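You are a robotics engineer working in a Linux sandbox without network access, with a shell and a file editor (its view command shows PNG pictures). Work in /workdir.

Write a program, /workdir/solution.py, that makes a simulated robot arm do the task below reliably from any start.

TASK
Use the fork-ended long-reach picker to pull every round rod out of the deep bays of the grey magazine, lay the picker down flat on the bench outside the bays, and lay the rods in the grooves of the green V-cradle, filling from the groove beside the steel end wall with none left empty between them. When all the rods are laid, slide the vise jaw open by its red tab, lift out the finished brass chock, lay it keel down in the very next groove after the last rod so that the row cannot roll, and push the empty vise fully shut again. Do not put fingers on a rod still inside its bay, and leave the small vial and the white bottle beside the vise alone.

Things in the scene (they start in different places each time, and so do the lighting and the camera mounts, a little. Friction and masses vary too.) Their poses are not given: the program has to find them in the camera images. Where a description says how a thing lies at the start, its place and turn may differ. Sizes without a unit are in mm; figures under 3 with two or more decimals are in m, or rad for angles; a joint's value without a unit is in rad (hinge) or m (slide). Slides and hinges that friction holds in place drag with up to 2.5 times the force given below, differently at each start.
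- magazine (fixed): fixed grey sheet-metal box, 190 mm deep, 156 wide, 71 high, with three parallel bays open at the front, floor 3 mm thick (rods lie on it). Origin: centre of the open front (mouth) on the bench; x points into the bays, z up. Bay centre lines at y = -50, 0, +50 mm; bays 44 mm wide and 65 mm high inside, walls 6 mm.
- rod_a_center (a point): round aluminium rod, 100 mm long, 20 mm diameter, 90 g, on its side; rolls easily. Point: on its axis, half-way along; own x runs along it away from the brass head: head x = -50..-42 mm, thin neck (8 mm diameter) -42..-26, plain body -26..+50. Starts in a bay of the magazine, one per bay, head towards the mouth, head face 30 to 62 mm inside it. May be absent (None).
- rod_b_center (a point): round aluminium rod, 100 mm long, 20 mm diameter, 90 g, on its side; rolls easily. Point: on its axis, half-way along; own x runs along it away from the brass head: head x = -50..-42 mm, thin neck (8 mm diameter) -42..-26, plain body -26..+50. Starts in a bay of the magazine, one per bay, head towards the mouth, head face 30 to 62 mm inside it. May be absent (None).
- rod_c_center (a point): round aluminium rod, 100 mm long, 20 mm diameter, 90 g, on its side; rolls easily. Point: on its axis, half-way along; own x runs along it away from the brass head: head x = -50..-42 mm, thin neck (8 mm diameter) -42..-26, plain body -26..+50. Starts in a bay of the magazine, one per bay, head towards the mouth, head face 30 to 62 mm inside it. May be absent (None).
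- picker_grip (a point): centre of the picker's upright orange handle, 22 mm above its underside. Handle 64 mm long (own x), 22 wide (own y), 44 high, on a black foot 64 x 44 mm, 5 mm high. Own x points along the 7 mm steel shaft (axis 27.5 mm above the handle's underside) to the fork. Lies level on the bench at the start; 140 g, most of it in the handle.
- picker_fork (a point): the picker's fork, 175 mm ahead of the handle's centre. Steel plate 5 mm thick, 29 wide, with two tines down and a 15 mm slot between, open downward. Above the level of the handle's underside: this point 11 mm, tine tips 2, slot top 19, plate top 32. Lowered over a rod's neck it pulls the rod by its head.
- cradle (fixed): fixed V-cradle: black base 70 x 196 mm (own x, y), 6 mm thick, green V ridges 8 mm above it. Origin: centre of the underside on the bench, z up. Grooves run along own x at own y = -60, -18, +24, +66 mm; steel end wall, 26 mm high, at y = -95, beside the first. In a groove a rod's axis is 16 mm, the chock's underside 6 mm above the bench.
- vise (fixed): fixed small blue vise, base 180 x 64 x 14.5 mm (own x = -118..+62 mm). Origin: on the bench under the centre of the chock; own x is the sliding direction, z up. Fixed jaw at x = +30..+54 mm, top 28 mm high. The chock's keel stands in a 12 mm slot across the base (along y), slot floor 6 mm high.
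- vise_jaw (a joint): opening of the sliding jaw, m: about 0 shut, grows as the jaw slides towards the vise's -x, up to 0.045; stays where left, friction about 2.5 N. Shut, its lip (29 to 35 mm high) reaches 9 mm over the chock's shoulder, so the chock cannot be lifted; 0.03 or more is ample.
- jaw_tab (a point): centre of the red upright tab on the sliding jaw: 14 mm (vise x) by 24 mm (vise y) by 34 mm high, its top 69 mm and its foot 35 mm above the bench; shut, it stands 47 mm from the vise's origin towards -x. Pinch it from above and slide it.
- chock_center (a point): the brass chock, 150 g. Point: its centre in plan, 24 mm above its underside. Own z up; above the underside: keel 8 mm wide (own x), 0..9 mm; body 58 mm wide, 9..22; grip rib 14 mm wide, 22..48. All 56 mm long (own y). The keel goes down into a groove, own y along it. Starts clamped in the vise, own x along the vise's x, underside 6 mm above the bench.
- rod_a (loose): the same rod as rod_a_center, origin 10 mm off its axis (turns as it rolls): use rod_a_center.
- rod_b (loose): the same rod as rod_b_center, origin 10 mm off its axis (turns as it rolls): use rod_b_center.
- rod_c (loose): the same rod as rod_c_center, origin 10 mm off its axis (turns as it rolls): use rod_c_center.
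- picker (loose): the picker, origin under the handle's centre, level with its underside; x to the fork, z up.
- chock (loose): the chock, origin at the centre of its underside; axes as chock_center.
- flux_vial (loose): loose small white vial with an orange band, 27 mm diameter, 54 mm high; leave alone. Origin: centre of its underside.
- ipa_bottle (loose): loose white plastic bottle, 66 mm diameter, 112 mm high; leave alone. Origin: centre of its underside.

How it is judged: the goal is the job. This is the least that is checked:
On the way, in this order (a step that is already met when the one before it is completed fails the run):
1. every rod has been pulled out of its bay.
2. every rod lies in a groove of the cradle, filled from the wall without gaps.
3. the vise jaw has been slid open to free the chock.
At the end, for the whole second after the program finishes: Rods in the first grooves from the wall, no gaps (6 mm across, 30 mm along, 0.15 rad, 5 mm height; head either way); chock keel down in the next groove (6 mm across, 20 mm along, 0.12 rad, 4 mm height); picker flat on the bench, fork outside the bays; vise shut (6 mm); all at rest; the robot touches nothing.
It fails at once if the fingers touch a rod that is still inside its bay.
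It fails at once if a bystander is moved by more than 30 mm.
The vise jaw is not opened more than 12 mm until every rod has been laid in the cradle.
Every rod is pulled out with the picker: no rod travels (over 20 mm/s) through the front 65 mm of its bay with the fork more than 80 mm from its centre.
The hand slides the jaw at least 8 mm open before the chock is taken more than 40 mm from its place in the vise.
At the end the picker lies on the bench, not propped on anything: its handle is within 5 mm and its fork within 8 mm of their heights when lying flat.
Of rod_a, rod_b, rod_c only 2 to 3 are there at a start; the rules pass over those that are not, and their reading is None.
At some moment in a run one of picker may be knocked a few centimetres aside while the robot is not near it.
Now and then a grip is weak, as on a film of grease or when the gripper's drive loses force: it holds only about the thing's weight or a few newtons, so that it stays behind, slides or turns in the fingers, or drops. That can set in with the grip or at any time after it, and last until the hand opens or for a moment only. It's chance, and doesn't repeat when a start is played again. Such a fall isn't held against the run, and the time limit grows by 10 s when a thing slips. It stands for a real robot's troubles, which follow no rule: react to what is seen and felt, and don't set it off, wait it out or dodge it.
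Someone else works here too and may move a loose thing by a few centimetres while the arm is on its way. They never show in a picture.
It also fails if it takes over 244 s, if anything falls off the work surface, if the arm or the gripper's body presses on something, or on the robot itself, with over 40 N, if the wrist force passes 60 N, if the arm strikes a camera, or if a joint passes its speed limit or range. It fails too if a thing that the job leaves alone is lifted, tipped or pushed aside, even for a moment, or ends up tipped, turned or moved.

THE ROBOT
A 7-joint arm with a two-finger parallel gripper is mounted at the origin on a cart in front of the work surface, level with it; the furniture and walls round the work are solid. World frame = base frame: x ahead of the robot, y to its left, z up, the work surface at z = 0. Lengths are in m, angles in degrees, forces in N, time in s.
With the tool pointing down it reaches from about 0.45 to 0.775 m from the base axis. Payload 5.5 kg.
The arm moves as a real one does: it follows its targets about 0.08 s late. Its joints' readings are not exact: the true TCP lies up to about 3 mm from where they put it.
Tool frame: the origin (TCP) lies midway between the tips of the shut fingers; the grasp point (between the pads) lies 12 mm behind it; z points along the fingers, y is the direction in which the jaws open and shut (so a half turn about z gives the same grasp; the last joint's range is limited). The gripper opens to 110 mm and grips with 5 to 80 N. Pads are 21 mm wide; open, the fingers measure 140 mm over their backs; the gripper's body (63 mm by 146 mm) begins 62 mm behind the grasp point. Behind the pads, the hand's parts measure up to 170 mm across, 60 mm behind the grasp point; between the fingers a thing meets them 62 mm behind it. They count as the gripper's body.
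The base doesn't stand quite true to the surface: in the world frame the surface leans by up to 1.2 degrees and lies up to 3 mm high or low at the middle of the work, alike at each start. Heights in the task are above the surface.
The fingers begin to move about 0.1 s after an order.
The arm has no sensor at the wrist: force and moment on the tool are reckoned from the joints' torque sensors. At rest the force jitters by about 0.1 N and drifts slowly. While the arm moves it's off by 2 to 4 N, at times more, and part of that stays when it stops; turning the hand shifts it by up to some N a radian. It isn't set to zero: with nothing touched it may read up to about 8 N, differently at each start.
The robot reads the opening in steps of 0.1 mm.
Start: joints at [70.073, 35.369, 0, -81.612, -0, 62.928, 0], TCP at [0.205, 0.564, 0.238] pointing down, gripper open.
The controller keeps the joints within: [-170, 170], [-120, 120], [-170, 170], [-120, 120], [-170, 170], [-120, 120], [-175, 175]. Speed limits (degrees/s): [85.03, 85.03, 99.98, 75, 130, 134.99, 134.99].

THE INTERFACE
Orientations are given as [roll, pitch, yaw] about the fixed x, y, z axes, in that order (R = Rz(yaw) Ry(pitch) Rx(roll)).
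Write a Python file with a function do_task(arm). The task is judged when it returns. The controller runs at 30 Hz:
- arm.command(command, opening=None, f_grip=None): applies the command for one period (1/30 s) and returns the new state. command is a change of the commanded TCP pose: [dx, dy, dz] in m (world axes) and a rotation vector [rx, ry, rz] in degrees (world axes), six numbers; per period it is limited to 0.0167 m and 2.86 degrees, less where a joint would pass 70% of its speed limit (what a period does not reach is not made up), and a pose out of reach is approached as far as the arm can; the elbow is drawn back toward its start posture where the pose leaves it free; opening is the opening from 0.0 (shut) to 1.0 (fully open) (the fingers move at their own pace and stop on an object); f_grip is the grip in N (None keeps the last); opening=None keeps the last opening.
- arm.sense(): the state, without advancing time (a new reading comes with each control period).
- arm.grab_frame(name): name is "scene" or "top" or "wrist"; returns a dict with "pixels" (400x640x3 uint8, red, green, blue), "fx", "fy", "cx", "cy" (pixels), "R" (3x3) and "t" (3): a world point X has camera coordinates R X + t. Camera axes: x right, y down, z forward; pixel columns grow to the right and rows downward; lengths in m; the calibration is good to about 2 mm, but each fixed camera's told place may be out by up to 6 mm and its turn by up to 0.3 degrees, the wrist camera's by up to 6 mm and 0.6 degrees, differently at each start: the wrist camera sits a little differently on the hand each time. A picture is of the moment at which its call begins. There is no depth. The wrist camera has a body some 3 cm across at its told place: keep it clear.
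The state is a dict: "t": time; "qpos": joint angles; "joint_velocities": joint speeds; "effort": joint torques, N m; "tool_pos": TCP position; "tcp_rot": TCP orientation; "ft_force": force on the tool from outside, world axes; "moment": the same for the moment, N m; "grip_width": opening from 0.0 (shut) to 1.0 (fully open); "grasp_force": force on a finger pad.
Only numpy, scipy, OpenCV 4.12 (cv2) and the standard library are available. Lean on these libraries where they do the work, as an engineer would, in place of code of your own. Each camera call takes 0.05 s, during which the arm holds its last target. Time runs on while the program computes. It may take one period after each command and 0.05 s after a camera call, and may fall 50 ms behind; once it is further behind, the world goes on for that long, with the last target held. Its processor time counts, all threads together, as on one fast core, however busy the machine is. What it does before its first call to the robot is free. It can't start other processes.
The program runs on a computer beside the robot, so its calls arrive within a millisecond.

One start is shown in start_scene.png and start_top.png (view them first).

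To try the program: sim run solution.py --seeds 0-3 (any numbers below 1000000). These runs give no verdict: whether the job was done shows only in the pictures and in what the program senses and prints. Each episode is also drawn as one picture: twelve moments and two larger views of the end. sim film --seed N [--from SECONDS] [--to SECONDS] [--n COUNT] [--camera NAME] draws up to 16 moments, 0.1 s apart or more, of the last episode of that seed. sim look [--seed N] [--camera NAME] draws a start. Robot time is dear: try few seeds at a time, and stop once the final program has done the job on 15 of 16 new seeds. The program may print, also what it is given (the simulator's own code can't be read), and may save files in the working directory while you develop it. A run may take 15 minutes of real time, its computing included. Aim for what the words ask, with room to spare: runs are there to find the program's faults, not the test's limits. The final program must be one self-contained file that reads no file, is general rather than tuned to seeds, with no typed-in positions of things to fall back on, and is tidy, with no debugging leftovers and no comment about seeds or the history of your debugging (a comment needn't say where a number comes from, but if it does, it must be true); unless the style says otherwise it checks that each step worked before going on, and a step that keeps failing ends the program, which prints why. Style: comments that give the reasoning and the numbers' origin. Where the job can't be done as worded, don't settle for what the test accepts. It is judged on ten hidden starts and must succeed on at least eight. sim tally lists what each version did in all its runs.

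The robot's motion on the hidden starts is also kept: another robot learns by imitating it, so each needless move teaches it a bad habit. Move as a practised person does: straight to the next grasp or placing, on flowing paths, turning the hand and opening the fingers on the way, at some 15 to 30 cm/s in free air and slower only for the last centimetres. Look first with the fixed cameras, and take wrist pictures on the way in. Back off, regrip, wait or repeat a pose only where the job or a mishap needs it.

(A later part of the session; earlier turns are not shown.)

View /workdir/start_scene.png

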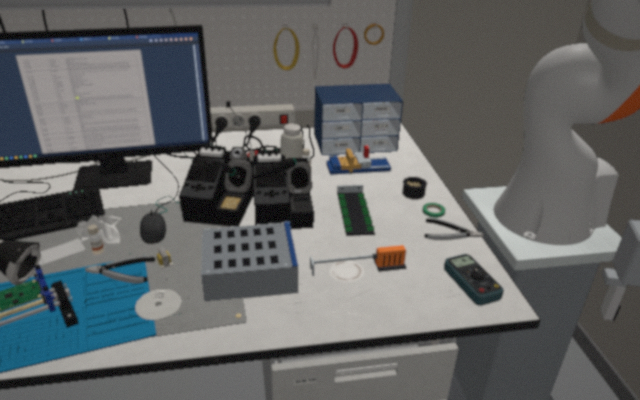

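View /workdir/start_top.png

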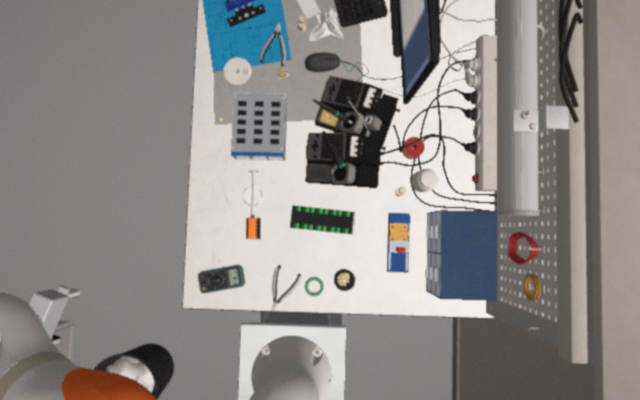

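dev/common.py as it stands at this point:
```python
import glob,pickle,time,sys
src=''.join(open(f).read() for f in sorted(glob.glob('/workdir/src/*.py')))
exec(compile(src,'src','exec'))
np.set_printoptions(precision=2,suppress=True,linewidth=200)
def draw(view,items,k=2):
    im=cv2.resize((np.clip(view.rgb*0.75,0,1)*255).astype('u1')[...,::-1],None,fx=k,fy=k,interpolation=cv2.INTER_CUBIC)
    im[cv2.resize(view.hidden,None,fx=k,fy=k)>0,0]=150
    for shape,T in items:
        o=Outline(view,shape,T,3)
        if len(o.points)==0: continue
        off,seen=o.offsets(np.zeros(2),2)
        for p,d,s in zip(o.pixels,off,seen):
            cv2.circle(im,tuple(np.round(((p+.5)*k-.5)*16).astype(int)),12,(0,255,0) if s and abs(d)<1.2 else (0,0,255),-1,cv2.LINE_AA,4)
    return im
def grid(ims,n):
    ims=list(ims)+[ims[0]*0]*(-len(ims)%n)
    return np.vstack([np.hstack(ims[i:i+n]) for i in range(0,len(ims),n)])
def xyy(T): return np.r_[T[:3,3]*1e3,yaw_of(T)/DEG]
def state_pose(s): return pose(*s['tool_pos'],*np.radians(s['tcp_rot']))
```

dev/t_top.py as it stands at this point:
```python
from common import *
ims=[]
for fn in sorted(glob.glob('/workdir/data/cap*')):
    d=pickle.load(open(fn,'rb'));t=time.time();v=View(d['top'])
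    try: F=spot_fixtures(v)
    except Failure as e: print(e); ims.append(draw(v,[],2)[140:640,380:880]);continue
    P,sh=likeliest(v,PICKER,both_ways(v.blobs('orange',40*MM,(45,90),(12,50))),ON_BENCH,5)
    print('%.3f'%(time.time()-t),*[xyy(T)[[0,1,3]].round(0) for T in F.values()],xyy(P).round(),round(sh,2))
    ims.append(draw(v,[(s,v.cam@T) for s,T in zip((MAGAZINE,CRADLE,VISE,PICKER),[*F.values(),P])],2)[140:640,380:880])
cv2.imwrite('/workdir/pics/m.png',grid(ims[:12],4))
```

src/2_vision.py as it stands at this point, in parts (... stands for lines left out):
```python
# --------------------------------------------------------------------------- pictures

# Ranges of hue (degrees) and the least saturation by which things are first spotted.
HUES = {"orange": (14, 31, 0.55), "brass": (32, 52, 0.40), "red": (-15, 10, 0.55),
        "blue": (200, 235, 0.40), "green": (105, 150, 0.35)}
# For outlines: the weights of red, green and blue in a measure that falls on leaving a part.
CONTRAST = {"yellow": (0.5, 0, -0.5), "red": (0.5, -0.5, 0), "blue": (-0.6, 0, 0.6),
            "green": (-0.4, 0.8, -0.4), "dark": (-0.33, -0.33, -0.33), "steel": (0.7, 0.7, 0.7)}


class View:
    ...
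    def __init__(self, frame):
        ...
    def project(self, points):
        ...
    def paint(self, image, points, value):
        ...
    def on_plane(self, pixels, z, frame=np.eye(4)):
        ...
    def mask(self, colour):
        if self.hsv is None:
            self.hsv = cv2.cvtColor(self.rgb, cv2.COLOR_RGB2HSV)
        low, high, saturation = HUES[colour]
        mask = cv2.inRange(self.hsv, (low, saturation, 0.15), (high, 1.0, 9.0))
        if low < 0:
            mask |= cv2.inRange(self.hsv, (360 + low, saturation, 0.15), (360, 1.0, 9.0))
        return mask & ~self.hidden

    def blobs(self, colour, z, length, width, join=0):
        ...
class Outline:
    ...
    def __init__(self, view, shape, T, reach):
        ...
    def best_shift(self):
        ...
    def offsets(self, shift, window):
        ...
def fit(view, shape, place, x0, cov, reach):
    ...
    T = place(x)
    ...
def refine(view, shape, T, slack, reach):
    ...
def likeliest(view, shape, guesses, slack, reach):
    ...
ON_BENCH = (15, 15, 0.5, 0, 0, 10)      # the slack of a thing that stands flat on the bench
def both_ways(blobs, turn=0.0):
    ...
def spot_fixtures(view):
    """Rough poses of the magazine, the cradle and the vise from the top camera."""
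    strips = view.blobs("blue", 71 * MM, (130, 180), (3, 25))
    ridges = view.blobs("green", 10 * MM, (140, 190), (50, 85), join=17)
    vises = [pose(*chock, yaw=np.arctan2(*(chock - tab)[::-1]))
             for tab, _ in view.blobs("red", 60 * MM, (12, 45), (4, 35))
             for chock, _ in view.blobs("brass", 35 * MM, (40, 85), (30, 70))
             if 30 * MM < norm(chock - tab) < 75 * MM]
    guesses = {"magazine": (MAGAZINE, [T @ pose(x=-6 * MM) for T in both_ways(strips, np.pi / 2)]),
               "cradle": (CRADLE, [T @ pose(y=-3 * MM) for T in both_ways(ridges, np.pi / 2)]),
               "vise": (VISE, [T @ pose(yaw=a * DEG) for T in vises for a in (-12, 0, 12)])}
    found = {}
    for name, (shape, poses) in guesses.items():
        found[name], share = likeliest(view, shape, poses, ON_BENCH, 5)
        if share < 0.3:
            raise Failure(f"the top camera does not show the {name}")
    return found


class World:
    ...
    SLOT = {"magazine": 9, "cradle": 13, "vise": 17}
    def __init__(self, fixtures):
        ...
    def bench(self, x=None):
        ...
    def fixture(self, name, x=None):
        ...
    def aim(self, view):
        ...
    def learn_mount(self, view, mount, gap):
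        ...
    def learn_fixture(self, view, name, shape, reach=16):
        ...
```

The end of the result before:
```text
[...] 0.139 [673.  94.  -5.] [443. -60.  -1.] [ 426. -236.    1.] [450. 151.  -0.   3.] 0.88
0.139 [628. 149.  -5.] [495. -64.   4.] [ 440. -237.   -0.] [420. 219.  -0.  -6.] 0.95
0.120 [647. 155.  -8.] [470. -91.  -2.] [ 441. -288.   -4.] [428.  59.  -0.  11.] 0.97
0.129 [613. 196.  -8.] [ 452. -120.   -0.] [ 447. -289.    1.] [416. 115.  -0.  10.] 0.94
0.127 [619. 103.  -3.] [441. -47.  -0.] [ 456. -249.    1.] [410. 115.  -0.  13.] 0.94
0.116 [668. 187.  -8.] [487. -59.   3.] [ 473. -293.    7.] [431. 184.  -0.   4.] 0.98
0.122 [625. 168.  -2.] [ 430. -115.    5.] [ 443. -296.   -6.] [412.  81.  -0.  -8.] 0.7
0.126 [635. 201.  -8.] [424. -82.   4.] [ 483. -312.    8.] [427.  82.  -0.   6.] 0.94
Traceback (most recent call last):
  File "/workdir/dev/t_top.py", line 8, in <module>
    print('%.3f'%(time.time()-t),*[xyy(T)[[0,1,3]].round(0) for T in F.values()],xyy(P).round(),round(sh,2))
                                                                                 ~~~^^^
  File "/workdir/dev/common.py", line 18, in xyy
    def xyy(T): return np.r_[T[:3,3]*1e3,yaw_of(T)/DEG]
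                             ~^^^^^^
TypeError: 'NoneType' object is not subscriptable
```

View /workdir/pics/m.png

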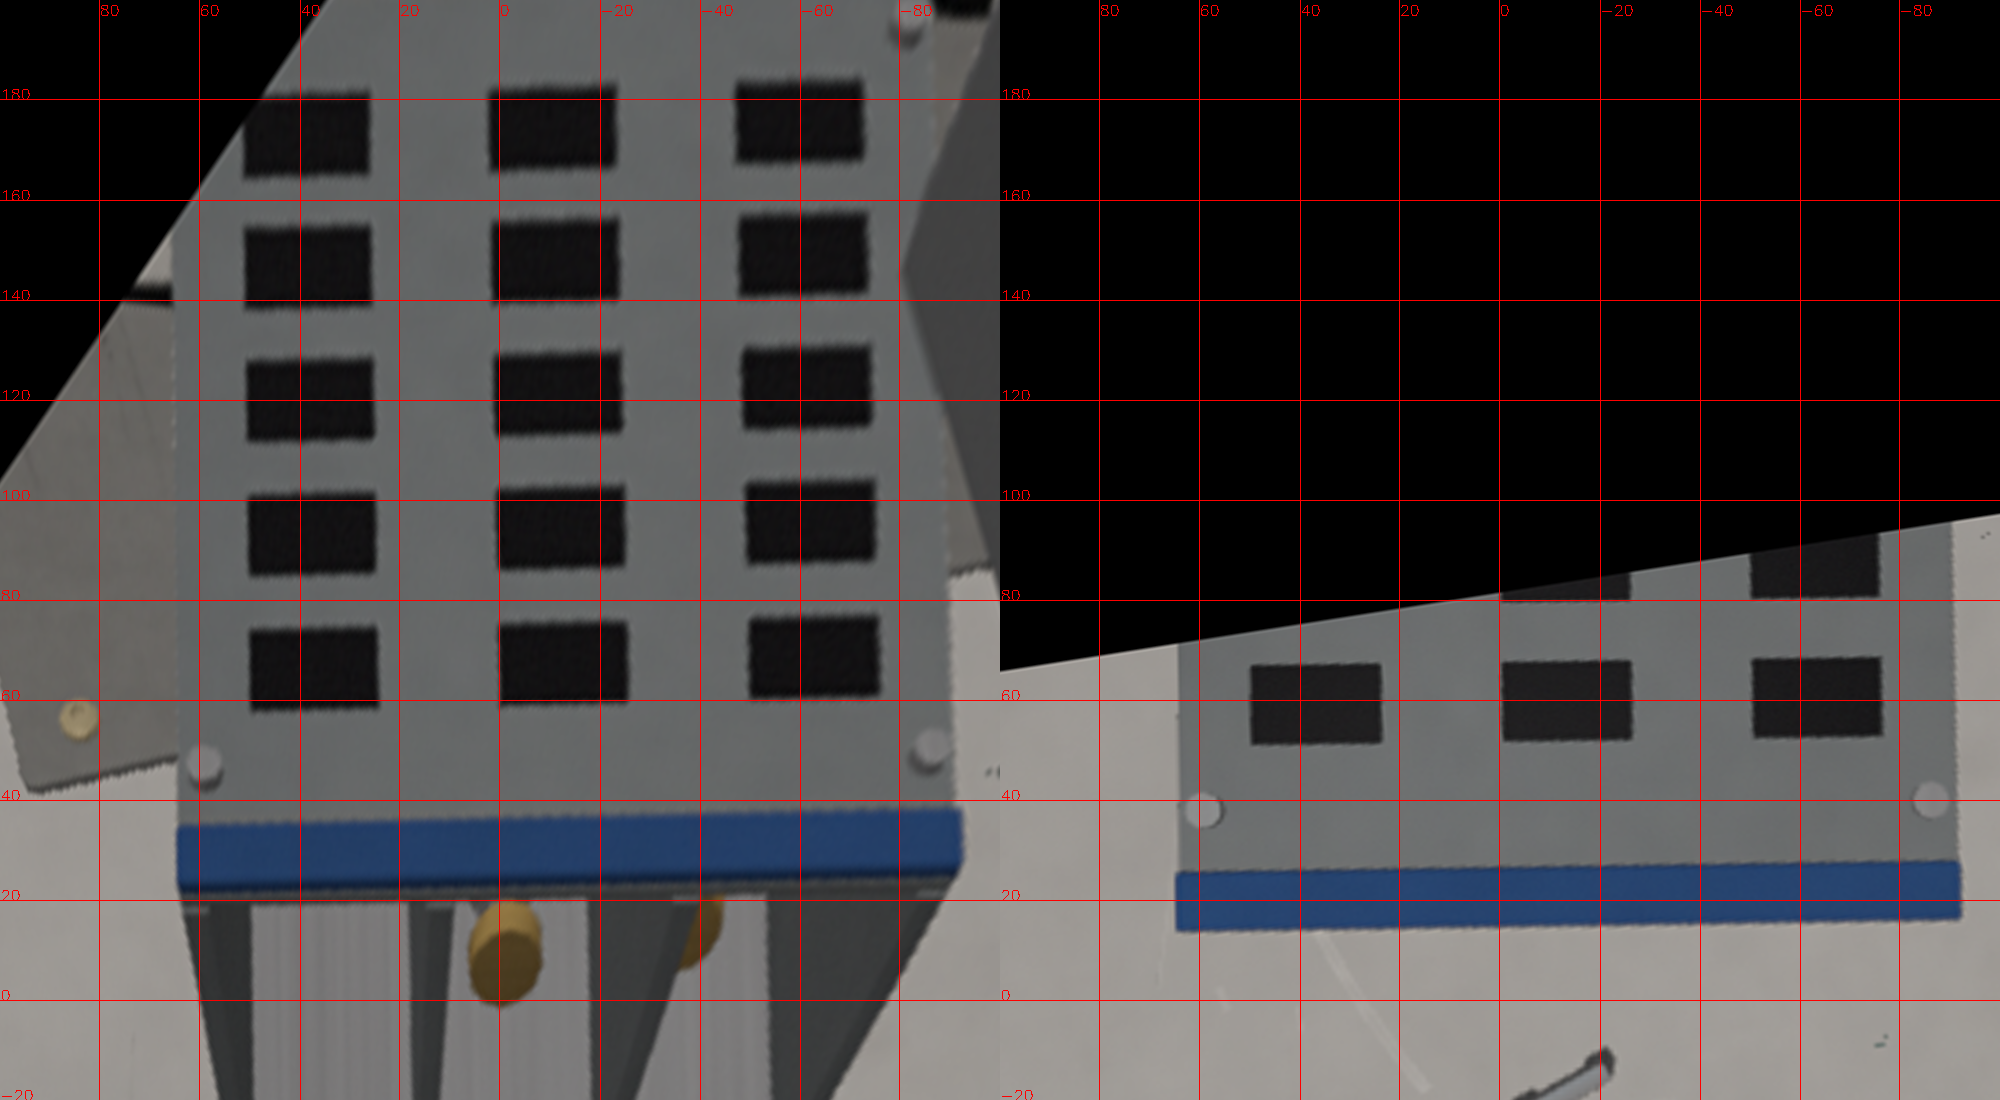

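```bash
cd /workdir; cat > dev/t_col.py <<'E'
from common import *
ims=[]
for fn in sorted(glob.glob('/workdir/data/cap*')):
    d=pickle.load(open(fn,'rb'));v=View(d['top']);F=spot_fixtures(v)
    out=[]
    pts=[(F['magazine'],(.006,0,.071)),(F['cradle'],(.027,.003,.01)),(F['vise'],(-.047,0,.065)),(F['vise'],(0.0,0,.04)),(F['vise'],(-.09,0,.014))]
    for T,p in pts:
        u=np.round(v.project(apply(v.cam@T,[p]))[0]).astype(int);out.append(v.hsv[u[1],u[0]])
    sub=v.hsv[180:260,190:300].reshape(-1,3);m=(sub[:,0]<40)&(sub[:,1]>.45)&(sub[:,2]>.5)
    print(*out,np.median(sub[m],0),m.sum())
    ims.append(draw(v,[(s,v.cam@T) for s,T in zip((MAGAZINE,CRADLE,VISE),F.values())],2)[140:640,380:880])
cv2.imwrite('/workdir/pics/m.png',grid(ims[4:],4))
E
python3 dev/t_col.py
```

View /workdir/pics/m.png

```text
[217.29   0.68   0.73] [137.89   0.65   0.51] [0.82 0.75 0.88] [40.27  0.54  0.86] [218.25   0.71   0.72] [21.35  0.74  1.01] 171
[216.2    0.65   0.6 ] [132.26   0.59   0.59] [1.27 0.67 0.95] [36.41  0.57  0.94] [214.99   0.66   0.59] [27.57  0.7   1.06] 178
[218.67   0.54   0.79] [133.97   0.37   0.54] [358.91   0.61   0.96] [41.23  0.45  0.97] [221.93   0.58   0.83] [20.39  0.6   1.02] 165
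[220.65   0.52   0.68] [132.51   0.45   0.59] [0.45 0.62 1.05] [37.86  0.51  0.9 ] [221.74   0.53   0.67] [23.79  0.62  1.07] 168
[216.81   0.65   0.68] [135.45   0.59   0.56] [0.11 0.72 1.01] [38.96  0.51  0.96] [218.11   0.72   0.74] [23.17  0.7   1.  ] 163
[220.79   0.48   0.65] [129.86   0.4    0.63] [2.43 0.61 1.09] [36.47  0.5   0.92] [221.46   0.46   0.65] [27.55  0.58  1.08] 165
[223.24   0.49   0.67] [129.31   0.41   0.62] [359.59   0.66   1.09] [34.14  0.46  0.95] [225.85   0.53   0.69] [19.22  0.61  1.06] 166
[219.65   0.63   0.69] [131.42   0.59   0.56] [1.22 0.73 1.  ] [40.44  0.54  0.93] [218.59   0.7    0.71] [24.8   0.72  1.02] 168
[217.85   0.68   0.63] [136.47   0.59   0.56] [0.06 0.72 0.87] [41.42  0.52  0.93] [217.61   0.7    0.64] [23.34  0.67  1.03] 164
[220.49   0.49   0.67] [133.72   0.44   0.53] [1.52 0.71 0.96] [38.51  0.53  0.89] [218.95   0.65   0.7 ] [20.91  0.6   1.05] 154
[217.53   0.64   0.65] [136.01   0.57   0.46] [359.65   0.6    0.87] [34.98  0.52  0.94] [220.9    0.46   0.69] [23.23  0.72  1.04] 184
[221.36   0.49   0.72] [131.06   0.39   0.56] [1.99 0.72 1.1 ] [37.06  0.55  0.93] [219.76   0.64   0.69] [26.02  0.6   1.07] 160
[216.6    0.66   0.63] [130.34   0.61   0.63] [2.82 0.68 1.03] [39.17  0.56  0.96] [216.81   0.68   0.59] [32.83  0.67  1.06] 179
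[218.86   0.66   0.7 ] [138.31   0.59   0.46] [0.56 0.75 0.88] [37.88  0.55  0.92] [217.51   0.68   0.69] [20.28  0.71  1.  ] 163
[219.28   0.52   0.68] [130.97   0.54   0.7 ] [1.38 0.65 0.97] [36.58  0.42  0.82] [216.93   0.66   0.69] [34.36  0.67  1.07] 179
[221.19   0.5    0.67] [131.28   0.41   0.57] [0.61 0.67 1.09] [38.08  0.47  0.93] [219.54   0.48   0.67] [20.14  0.63  1.07] 160
```

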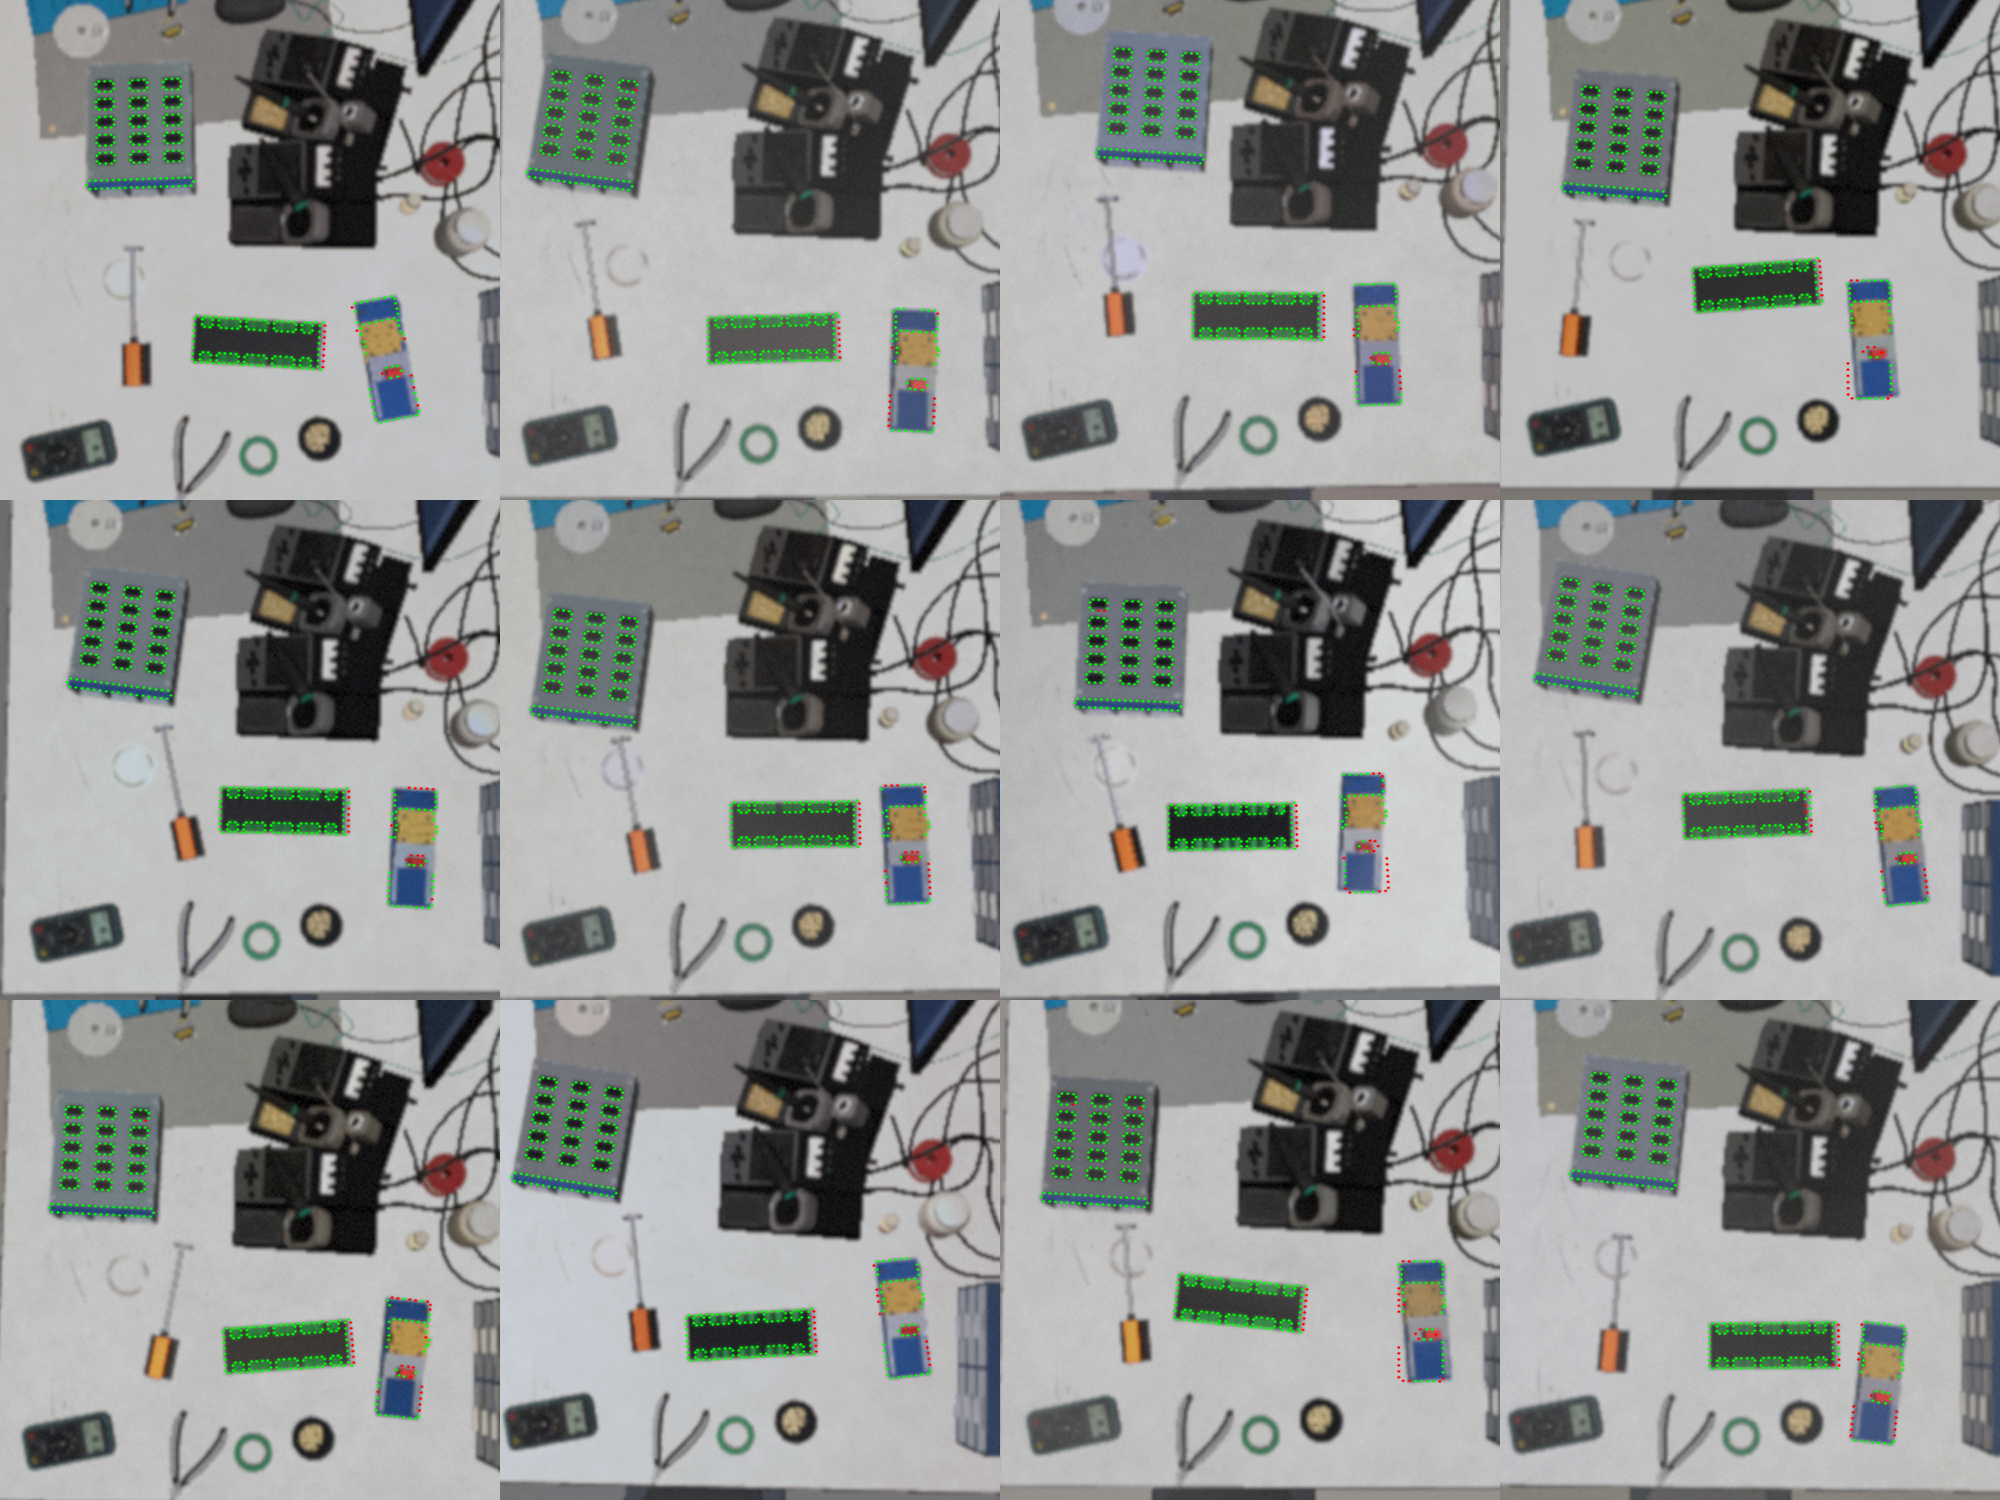

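```bash
cd /workdir; python3 - <<'E'
import re
p='src/2_vision.py';s=open(p).read()
s=s.replace('''HUES = {"orange": (14, 31, 0.55), "brass": (32, 52, 0.40), "red": (-15, 10, 0.55),
        "blue": (200, 235, 0.40), "green": (105, 150, 0.35)}''','''# Orange and brass overlap as the light changes, so both are "yellow" and shape tells them apart.
HUES = {"yellow": (11, 55, 0.36), "blue": (200, 240, 0.33), "green": (105, 155, 0.25)}''')
s=s.replace('''        mask = cv2.inRange(self.hsv, (low, saturation, 0.15), (high, 1.0, 9.0))
        if low < 0:
            mask |= cv2.inRange(self.hsv, (360 + low, saturation, 0.15), (360, 1.0, 9.0))
        return mask & ~self.hidden''','''        return cv2.inRange(self.hsv, (low, saturation, 0.2), (high, 1.0, 9.0)) & ~self.hidden''')
a=s.index('    vises = [');b=s.index('    guesses = {')
s=s[:a]+'''    # Of the vise's blue base two ends show, about 135 mm apart, the fixed jaw's at x = +46 mm.
    ends = [centre for centre, _ in view.blobs("blue", 15 * MM, (35, 90), (18, 75))]
    vises = [pose(*a, yaw=np.arctan2(*(a - b)[::-1])) @ pose(x=-46 * MM)
             for a, b in itertools.permutations(ends, 2) if 110 * MM < norm(a - b) < 160 * MM]
'''+s[b:]
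s=s.replace('[T @ pose(yaw=a * DEG) for T in vises for a in (-12, 0, 12)]','vises')
open(p,'w').write(s)
E
sed -i "s/'orange'/'yellow'/" dev/t_top.py
cat >> dev/t_top.py <<'E'
for fn in sorted(glob.glob('/workdir/data/cap*')):
    d=pickle.load(open(fn,'rb'));v=View(d['top']);F=spot_fixtures(v);C=F['cradle'];C2=C@pose(y=.006,yaw=np.pi)
    def lum(T):
        u=v.project(apply(v.cam@T,[(x,-.0955,.026) for x in np.linspace(-.025,.025,8)])).astype('f4');return cv2.remap(v.rgb,u[None],None,1)[0].mean(0)
    print([round(refine(v,CRADLE,T,ON_BENCH,5)[1],2) for T in (C,C2)],lum(C),lum(C2))
E
python3 dev/t_top.py
cat > dev/t_wr.py <<'E'
from common import *
fr,log=pickle.load(open(sorted(glob.glob('/workdir/data/fly*'))[0],'rb'))
W=World(spot_fixtures(View(fr[0])));M=None;ims=[]
for f in fr:
    if f['name']!='wrist':continue
    t=time.time();v=View(f);gap=f['state']['grip_width']*.11
    if M is None: M=v.told@state_pose(f['state'])
    W.aim(v);r=[W.learn_mount(v,M,gap)]
    for h in hand_outline(gap): v.paint(v.hidden,apply(nudge(W.x[:6])@M,h),255)
    for n,s in zip(W.SLOT,(MAGAZINE,CRADLE,VISE)): r.append(W.learn_fixture(v,n,s))
    x=W.x
    P,sh=likeliest(v,PICKER,both_ways(v.blobs('yellow',30*MM,(45,130),(12,100))),ON_BENCH,14)
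    print(f['tag'],'%.3f'%(time.time()-t),np.array(r),x[:3]*1e3,x[3:6]/DEG,x[6]*1e3,x[7:9]/DEG,xyy(W.fixture('magazine')),P is not None and xyy(P),round(sh,2))
    it=[(s,v.cam@W.fixture(n)) for n,s in zip(W.SLOT,(MAGAZINE,CRADLE,VISE))]
    if P is not None: it.append((PICKER,v.cam@P))
    im=draw(v,it,1.5); 
    if f['tag']=='b': v.hidden*=0; im=draw(v,it+[(pads(gap),nudge(W.x[:6])@M)],1.5)
    ims.append(im)
print(np.sqrt(np.diag(W.cov))*1e3, xyy(W.fixture('cradle')), xyy(W.fixture('vise')))
cv2.imwrite('/workdir/pics/m.png',grid([ims[i] for i in (6,9,10,12,13,16)],2))
E
python3 dev/t_wr.py
```

View /workdir/pics/m.png

```text
0.105 [626. 111.  -8.] [424. -99.   4.] [ 470. -267.    3.] [440.  63.  -0.  -2.] 0.96
0.111 [627. 235.  -7.] [458. -57.   2.] [ 472. -279.    5.] [432. 187.  -0.  28.] 0.92
0.109 [669. 146.  -7.] [456. -59.  -3.] [ 416. -266.   -4.] [418. 158.  -0. -12.] 0.98
0.115 [672. 150.  -6.] [442. -37.   1.] [ 476. -232.    0.] [443. 130.  -0.  -7.] 0.94
0.109 [666. 109.   0.] [436. -58.  -5.] [ 435. -244.    9.] [407. 128.  -0.   0.] 0.98
0.097 [656. 203.  -8.] [428. -80.   1.] [ 407. -292.   -2.] [430. 177.  -0.   9.] 0.98
0.109 [673.  94.  -5.] [443. -60.  -1.] [ 426. -236.    1.] [450. 151.  -0.   4.] 0.94
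0.101 [628. 149.  -5.] [495. -64.   4.] [ 441. -239.    4.] [420. 219.  -0.  -6.] 0.95
0.106 [647. 155.  -8.] [470. -91.  -2.] [ 441. -288.   -4.] [429.  59.  -0.  11.] 0.95
0.107 [613. 196.  -8.] [ 452. -120.   -0.] [ 447. -289.    1.] [415. 115.  -0.  10.] 0.94
0.115 [619. 103.  -3.] [441. -47.  -0.] [ 456. -247.   -5.] [410. 115.  -0.  13.] 0.94
0.100 [668. 187.  -8.] [487. -59.   3.] [ 473. -293.    7.] [431. 184.  -0.   4.] 0.98
0.111 [625. 168.  -2.] [ 430. -115.    5.] [ 441. -296.   -2.] [412.  81.  -0. -11.] 0.98
0.107 [635. 201.  -8.] [424. -82.   4.] [ 483. -312.    8.] [427.  82.  -0.   6.] 0.92
0.126 [609. 191.  -3.] [466. -23.  -6.] [ 468. -298.    4.] [407. 138.  -0.   4.] 0.95
0.107 [638. 121.  -5.] [ 403. -109.    2.] [ 378. -271.   -7.] [390. 137.  -0.  -4.] 0.95
[np.float64(0.94), np.float64(0.93)] [0.8  0.83 0.88] [0.98 0.99 0.98]
[np.float64(0.94), np.float64(0.93)] [0.83 0.85 0.85] [0.99 0.99 0.99]
[np.float64(0.94), np.float64(0.93)] [0.8  0.83 0.91] [0.98 0.98 0.97]
[np.float64(0.94), np.float64(0.93)] [0.82 0.84 0.85] [1. 1. 1.]
[np.float64(0.94), np.float64(0.93)] [0.79 0.79 0.86] [0.99 0.98 0.97]
[np.float64(0.95), np.float64(0.93)] [0.83 0.84 0.86] [0.98 0.98 0.98]
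[np.float64(0.94), np.float64(0.93)] [0.82 0.83 0.93] [0.97 0.98 0.97]
[np.float64(0.95), np.float64(0.94)] [0.78 0.8  0.8 ] [0.97 0.97 0.97]
[np.float64(0.95), np.float64(0.93)] [0.74 0.78 0.82] [0.98 0.97 0.96]
[np.float64(0.94), np.float64(0.93)] [0.83 0.85 0.88] [0.94 0.94 0.94]
[np.float64(0.94), np.float64(0.94)] [0.88 0.89 0.92] [0.98 0.98 0.98]
[np.float64(0.94), np.float64(0.93)] [0.75 0.74 0.76] [0.97 0.96 0.97]
[np.float64(0.94), np.float64(0.93)] [0.8  0.81 0.84] [0.96 0.96 0.96]
[np.float64(0.94), np.float64(0.93)] [0.78 0.79 0.85] [1.01 1.02 1.02]
[np.float64(0.94), np.float64(0.93)] [0.81 0.81 0.83] [1. 1. 1.]
[np.float64(0.95), np.float64(0.93)] [0.81 0.79 0.82] [0.99 0.99 0.99]
start 0.032 [0.63 0.   0.   0.  ] [ 2.44  4.04 -0.77] [-0.12 -0.05 -0.33] 0.0 [0. 0.] [633.95 147.66   0.    -8.69] False 0.0
a_mv 0.033 [0.71 0.   0.   0.  ] [ 3.22  4.06 -0.53] [-0.15 -0.29 -0.22] 0.0 [0. 0.] [633.95 147.66   0.    -8.69] False 0.0
a_mv 0.036 [0.69 0.   0.   0.  ] [ 3.3   4.15 -0.54] [-0.13 -0.31 -0.19] 0.0 [0. 0.] [633.95 147.66   0.    -8.69] False 0.0
a_mv 0.034 [0.69 0.   0.   0.  ] [ 3.33  4.22 -0.59] [-0.11 -0.31 -0.16] 0.0 [0. 0.] [633.95 147.66   0.    -8.69] False 0.0
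a_mv 0.034 [0.64 0.   0.   0.  ] [ 3.35  4.25 -0.57] [-0.11 -0.32 -0.15] 0.0 [0. 0.] [633.95 147.66   0.    -8.69] False 0.0
a 0.040 [0.64 1.   0.   0.  ] [ 3.38  4.29 -0.57] [-0.1  -0.32 -0.14] -0.6513272240792458 [-0.28  0.25] [631.08 143.6   -0.05  -8.57] False 0.0
b_mv 0.044 [0.64 1.   0.   0.  ] [ 3.39  4.42 -0.6 ] [-0.05 -0.32 -0.13] -1.5062165684685906 [-0.21  0.83] [633.56 142.71  -0.12  -7.89] False 0.0
b_mv 0.064 [0.67 1.   0.   0.  ] [ 3.37  4.19 -0.53] [-0.14 -0.32 -0.13] -3.11515282912429 [-0.1  -0.06] [632.34 144.2   -0.25  -7.78] [ 423.15   93.5    -0.06 -168.83] 0.26
b_mv 0.064 [0.68 1.   0.   0.  ] [ 3.37  3.87 -0.43] [-0.27 -0.32 -0.14] -3.795203032283191 [0.15 0.04] [630.95 145.34  -0.29  -7.83] [422.16  96.23   0.77  20.94] 0.9
b 0.063 [0.68 1.   0.   0.  ] [ 3.38  3.7  -0.37] [-0.34 -0.32 -0.14] -4.274351924221878 [0.23 0.05] [630.74 145.73  -0.33  -7.84] [422.11  96.28   0.81  20.95] 0.9
c 0.060 [0.69 0.91 0.77 0.  ] [ 3.34  3.8  -0.4 ] [-0.3  -0.31 -0.13] -1.5189533301122577 [0.14 0.34] [627.95 146.11  -0.28  -7.98] False 0.0
d 0.062 [0.31 0.   0.9  0.  ] [ 3.34  3.72 -0.38] [-0.33 -0.31 -0.14] -1.622398273352611 [0.18 0.35] [627.92 146.18  -0.3   -7.98] [421.17  98.2   -0.08  20.53] 1.0
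e 0.072 [0.69 0.   0.84 0.85] [ 3.32  3.61 -0.34] [-0.36 -0.32 -0.19] -1.6110867402359037 [0.26 0.35] [627.85 146.2   -0.53  -8.01] [419.48 101.02  -1.05  20.25] 0.99
f_mv 0.078 [0.65 0.   0.84 0.66] [ 3.28  3.57 -0.33] [-0.37 -0.31 -0.22] -1.80754302732057 [0.3  0.37] [627.76 146.21  -0.47  -8.02] [418.98 101.44  -1.39  20.25] 0.99
f_mv 0.054 [0.69 0.   0.84 0.78] [ 3.25  3.73 -0.39] [-0.3  -0.31 -0.24] -1.724043625639439 [0.28 0.36] [627.7  146.01  -0.39  -8.05] False 0.0
f_mv 0.070 [0.66 0.   1.   0.8 ] [ 3.21  3.84 -0.45] [-0.25 -0.3  -0.27] -1.5747709342492462 [0.27 0.38] [627.55 145.87  -0.34  -8.07] [ 448.91 -315.89    0.04  177.65] 0.19
f 0.092 [0.66 0.   1.   0.8 ] [ 3.2   3.89 -0.46] [-0.23 -0.3  -0.28] -1.500869099763914 [0.26 0.39] [627.5  145.81  -0.31  -8.08] [ 441.32 -316.15    0.04   -0.32] 0.19
[0.11 0.17 0.12 1.06 0.71 0.78 0.47 1.38 1.25 0.45 0.33 0.58 1.56 0.27 0.26 0.48 1.3  0.36 0.37 0.54 1.81] [ 416.16 -131.46    0.82    7.03] [ 439.96 -326.84   -0.63   -2.95]
```

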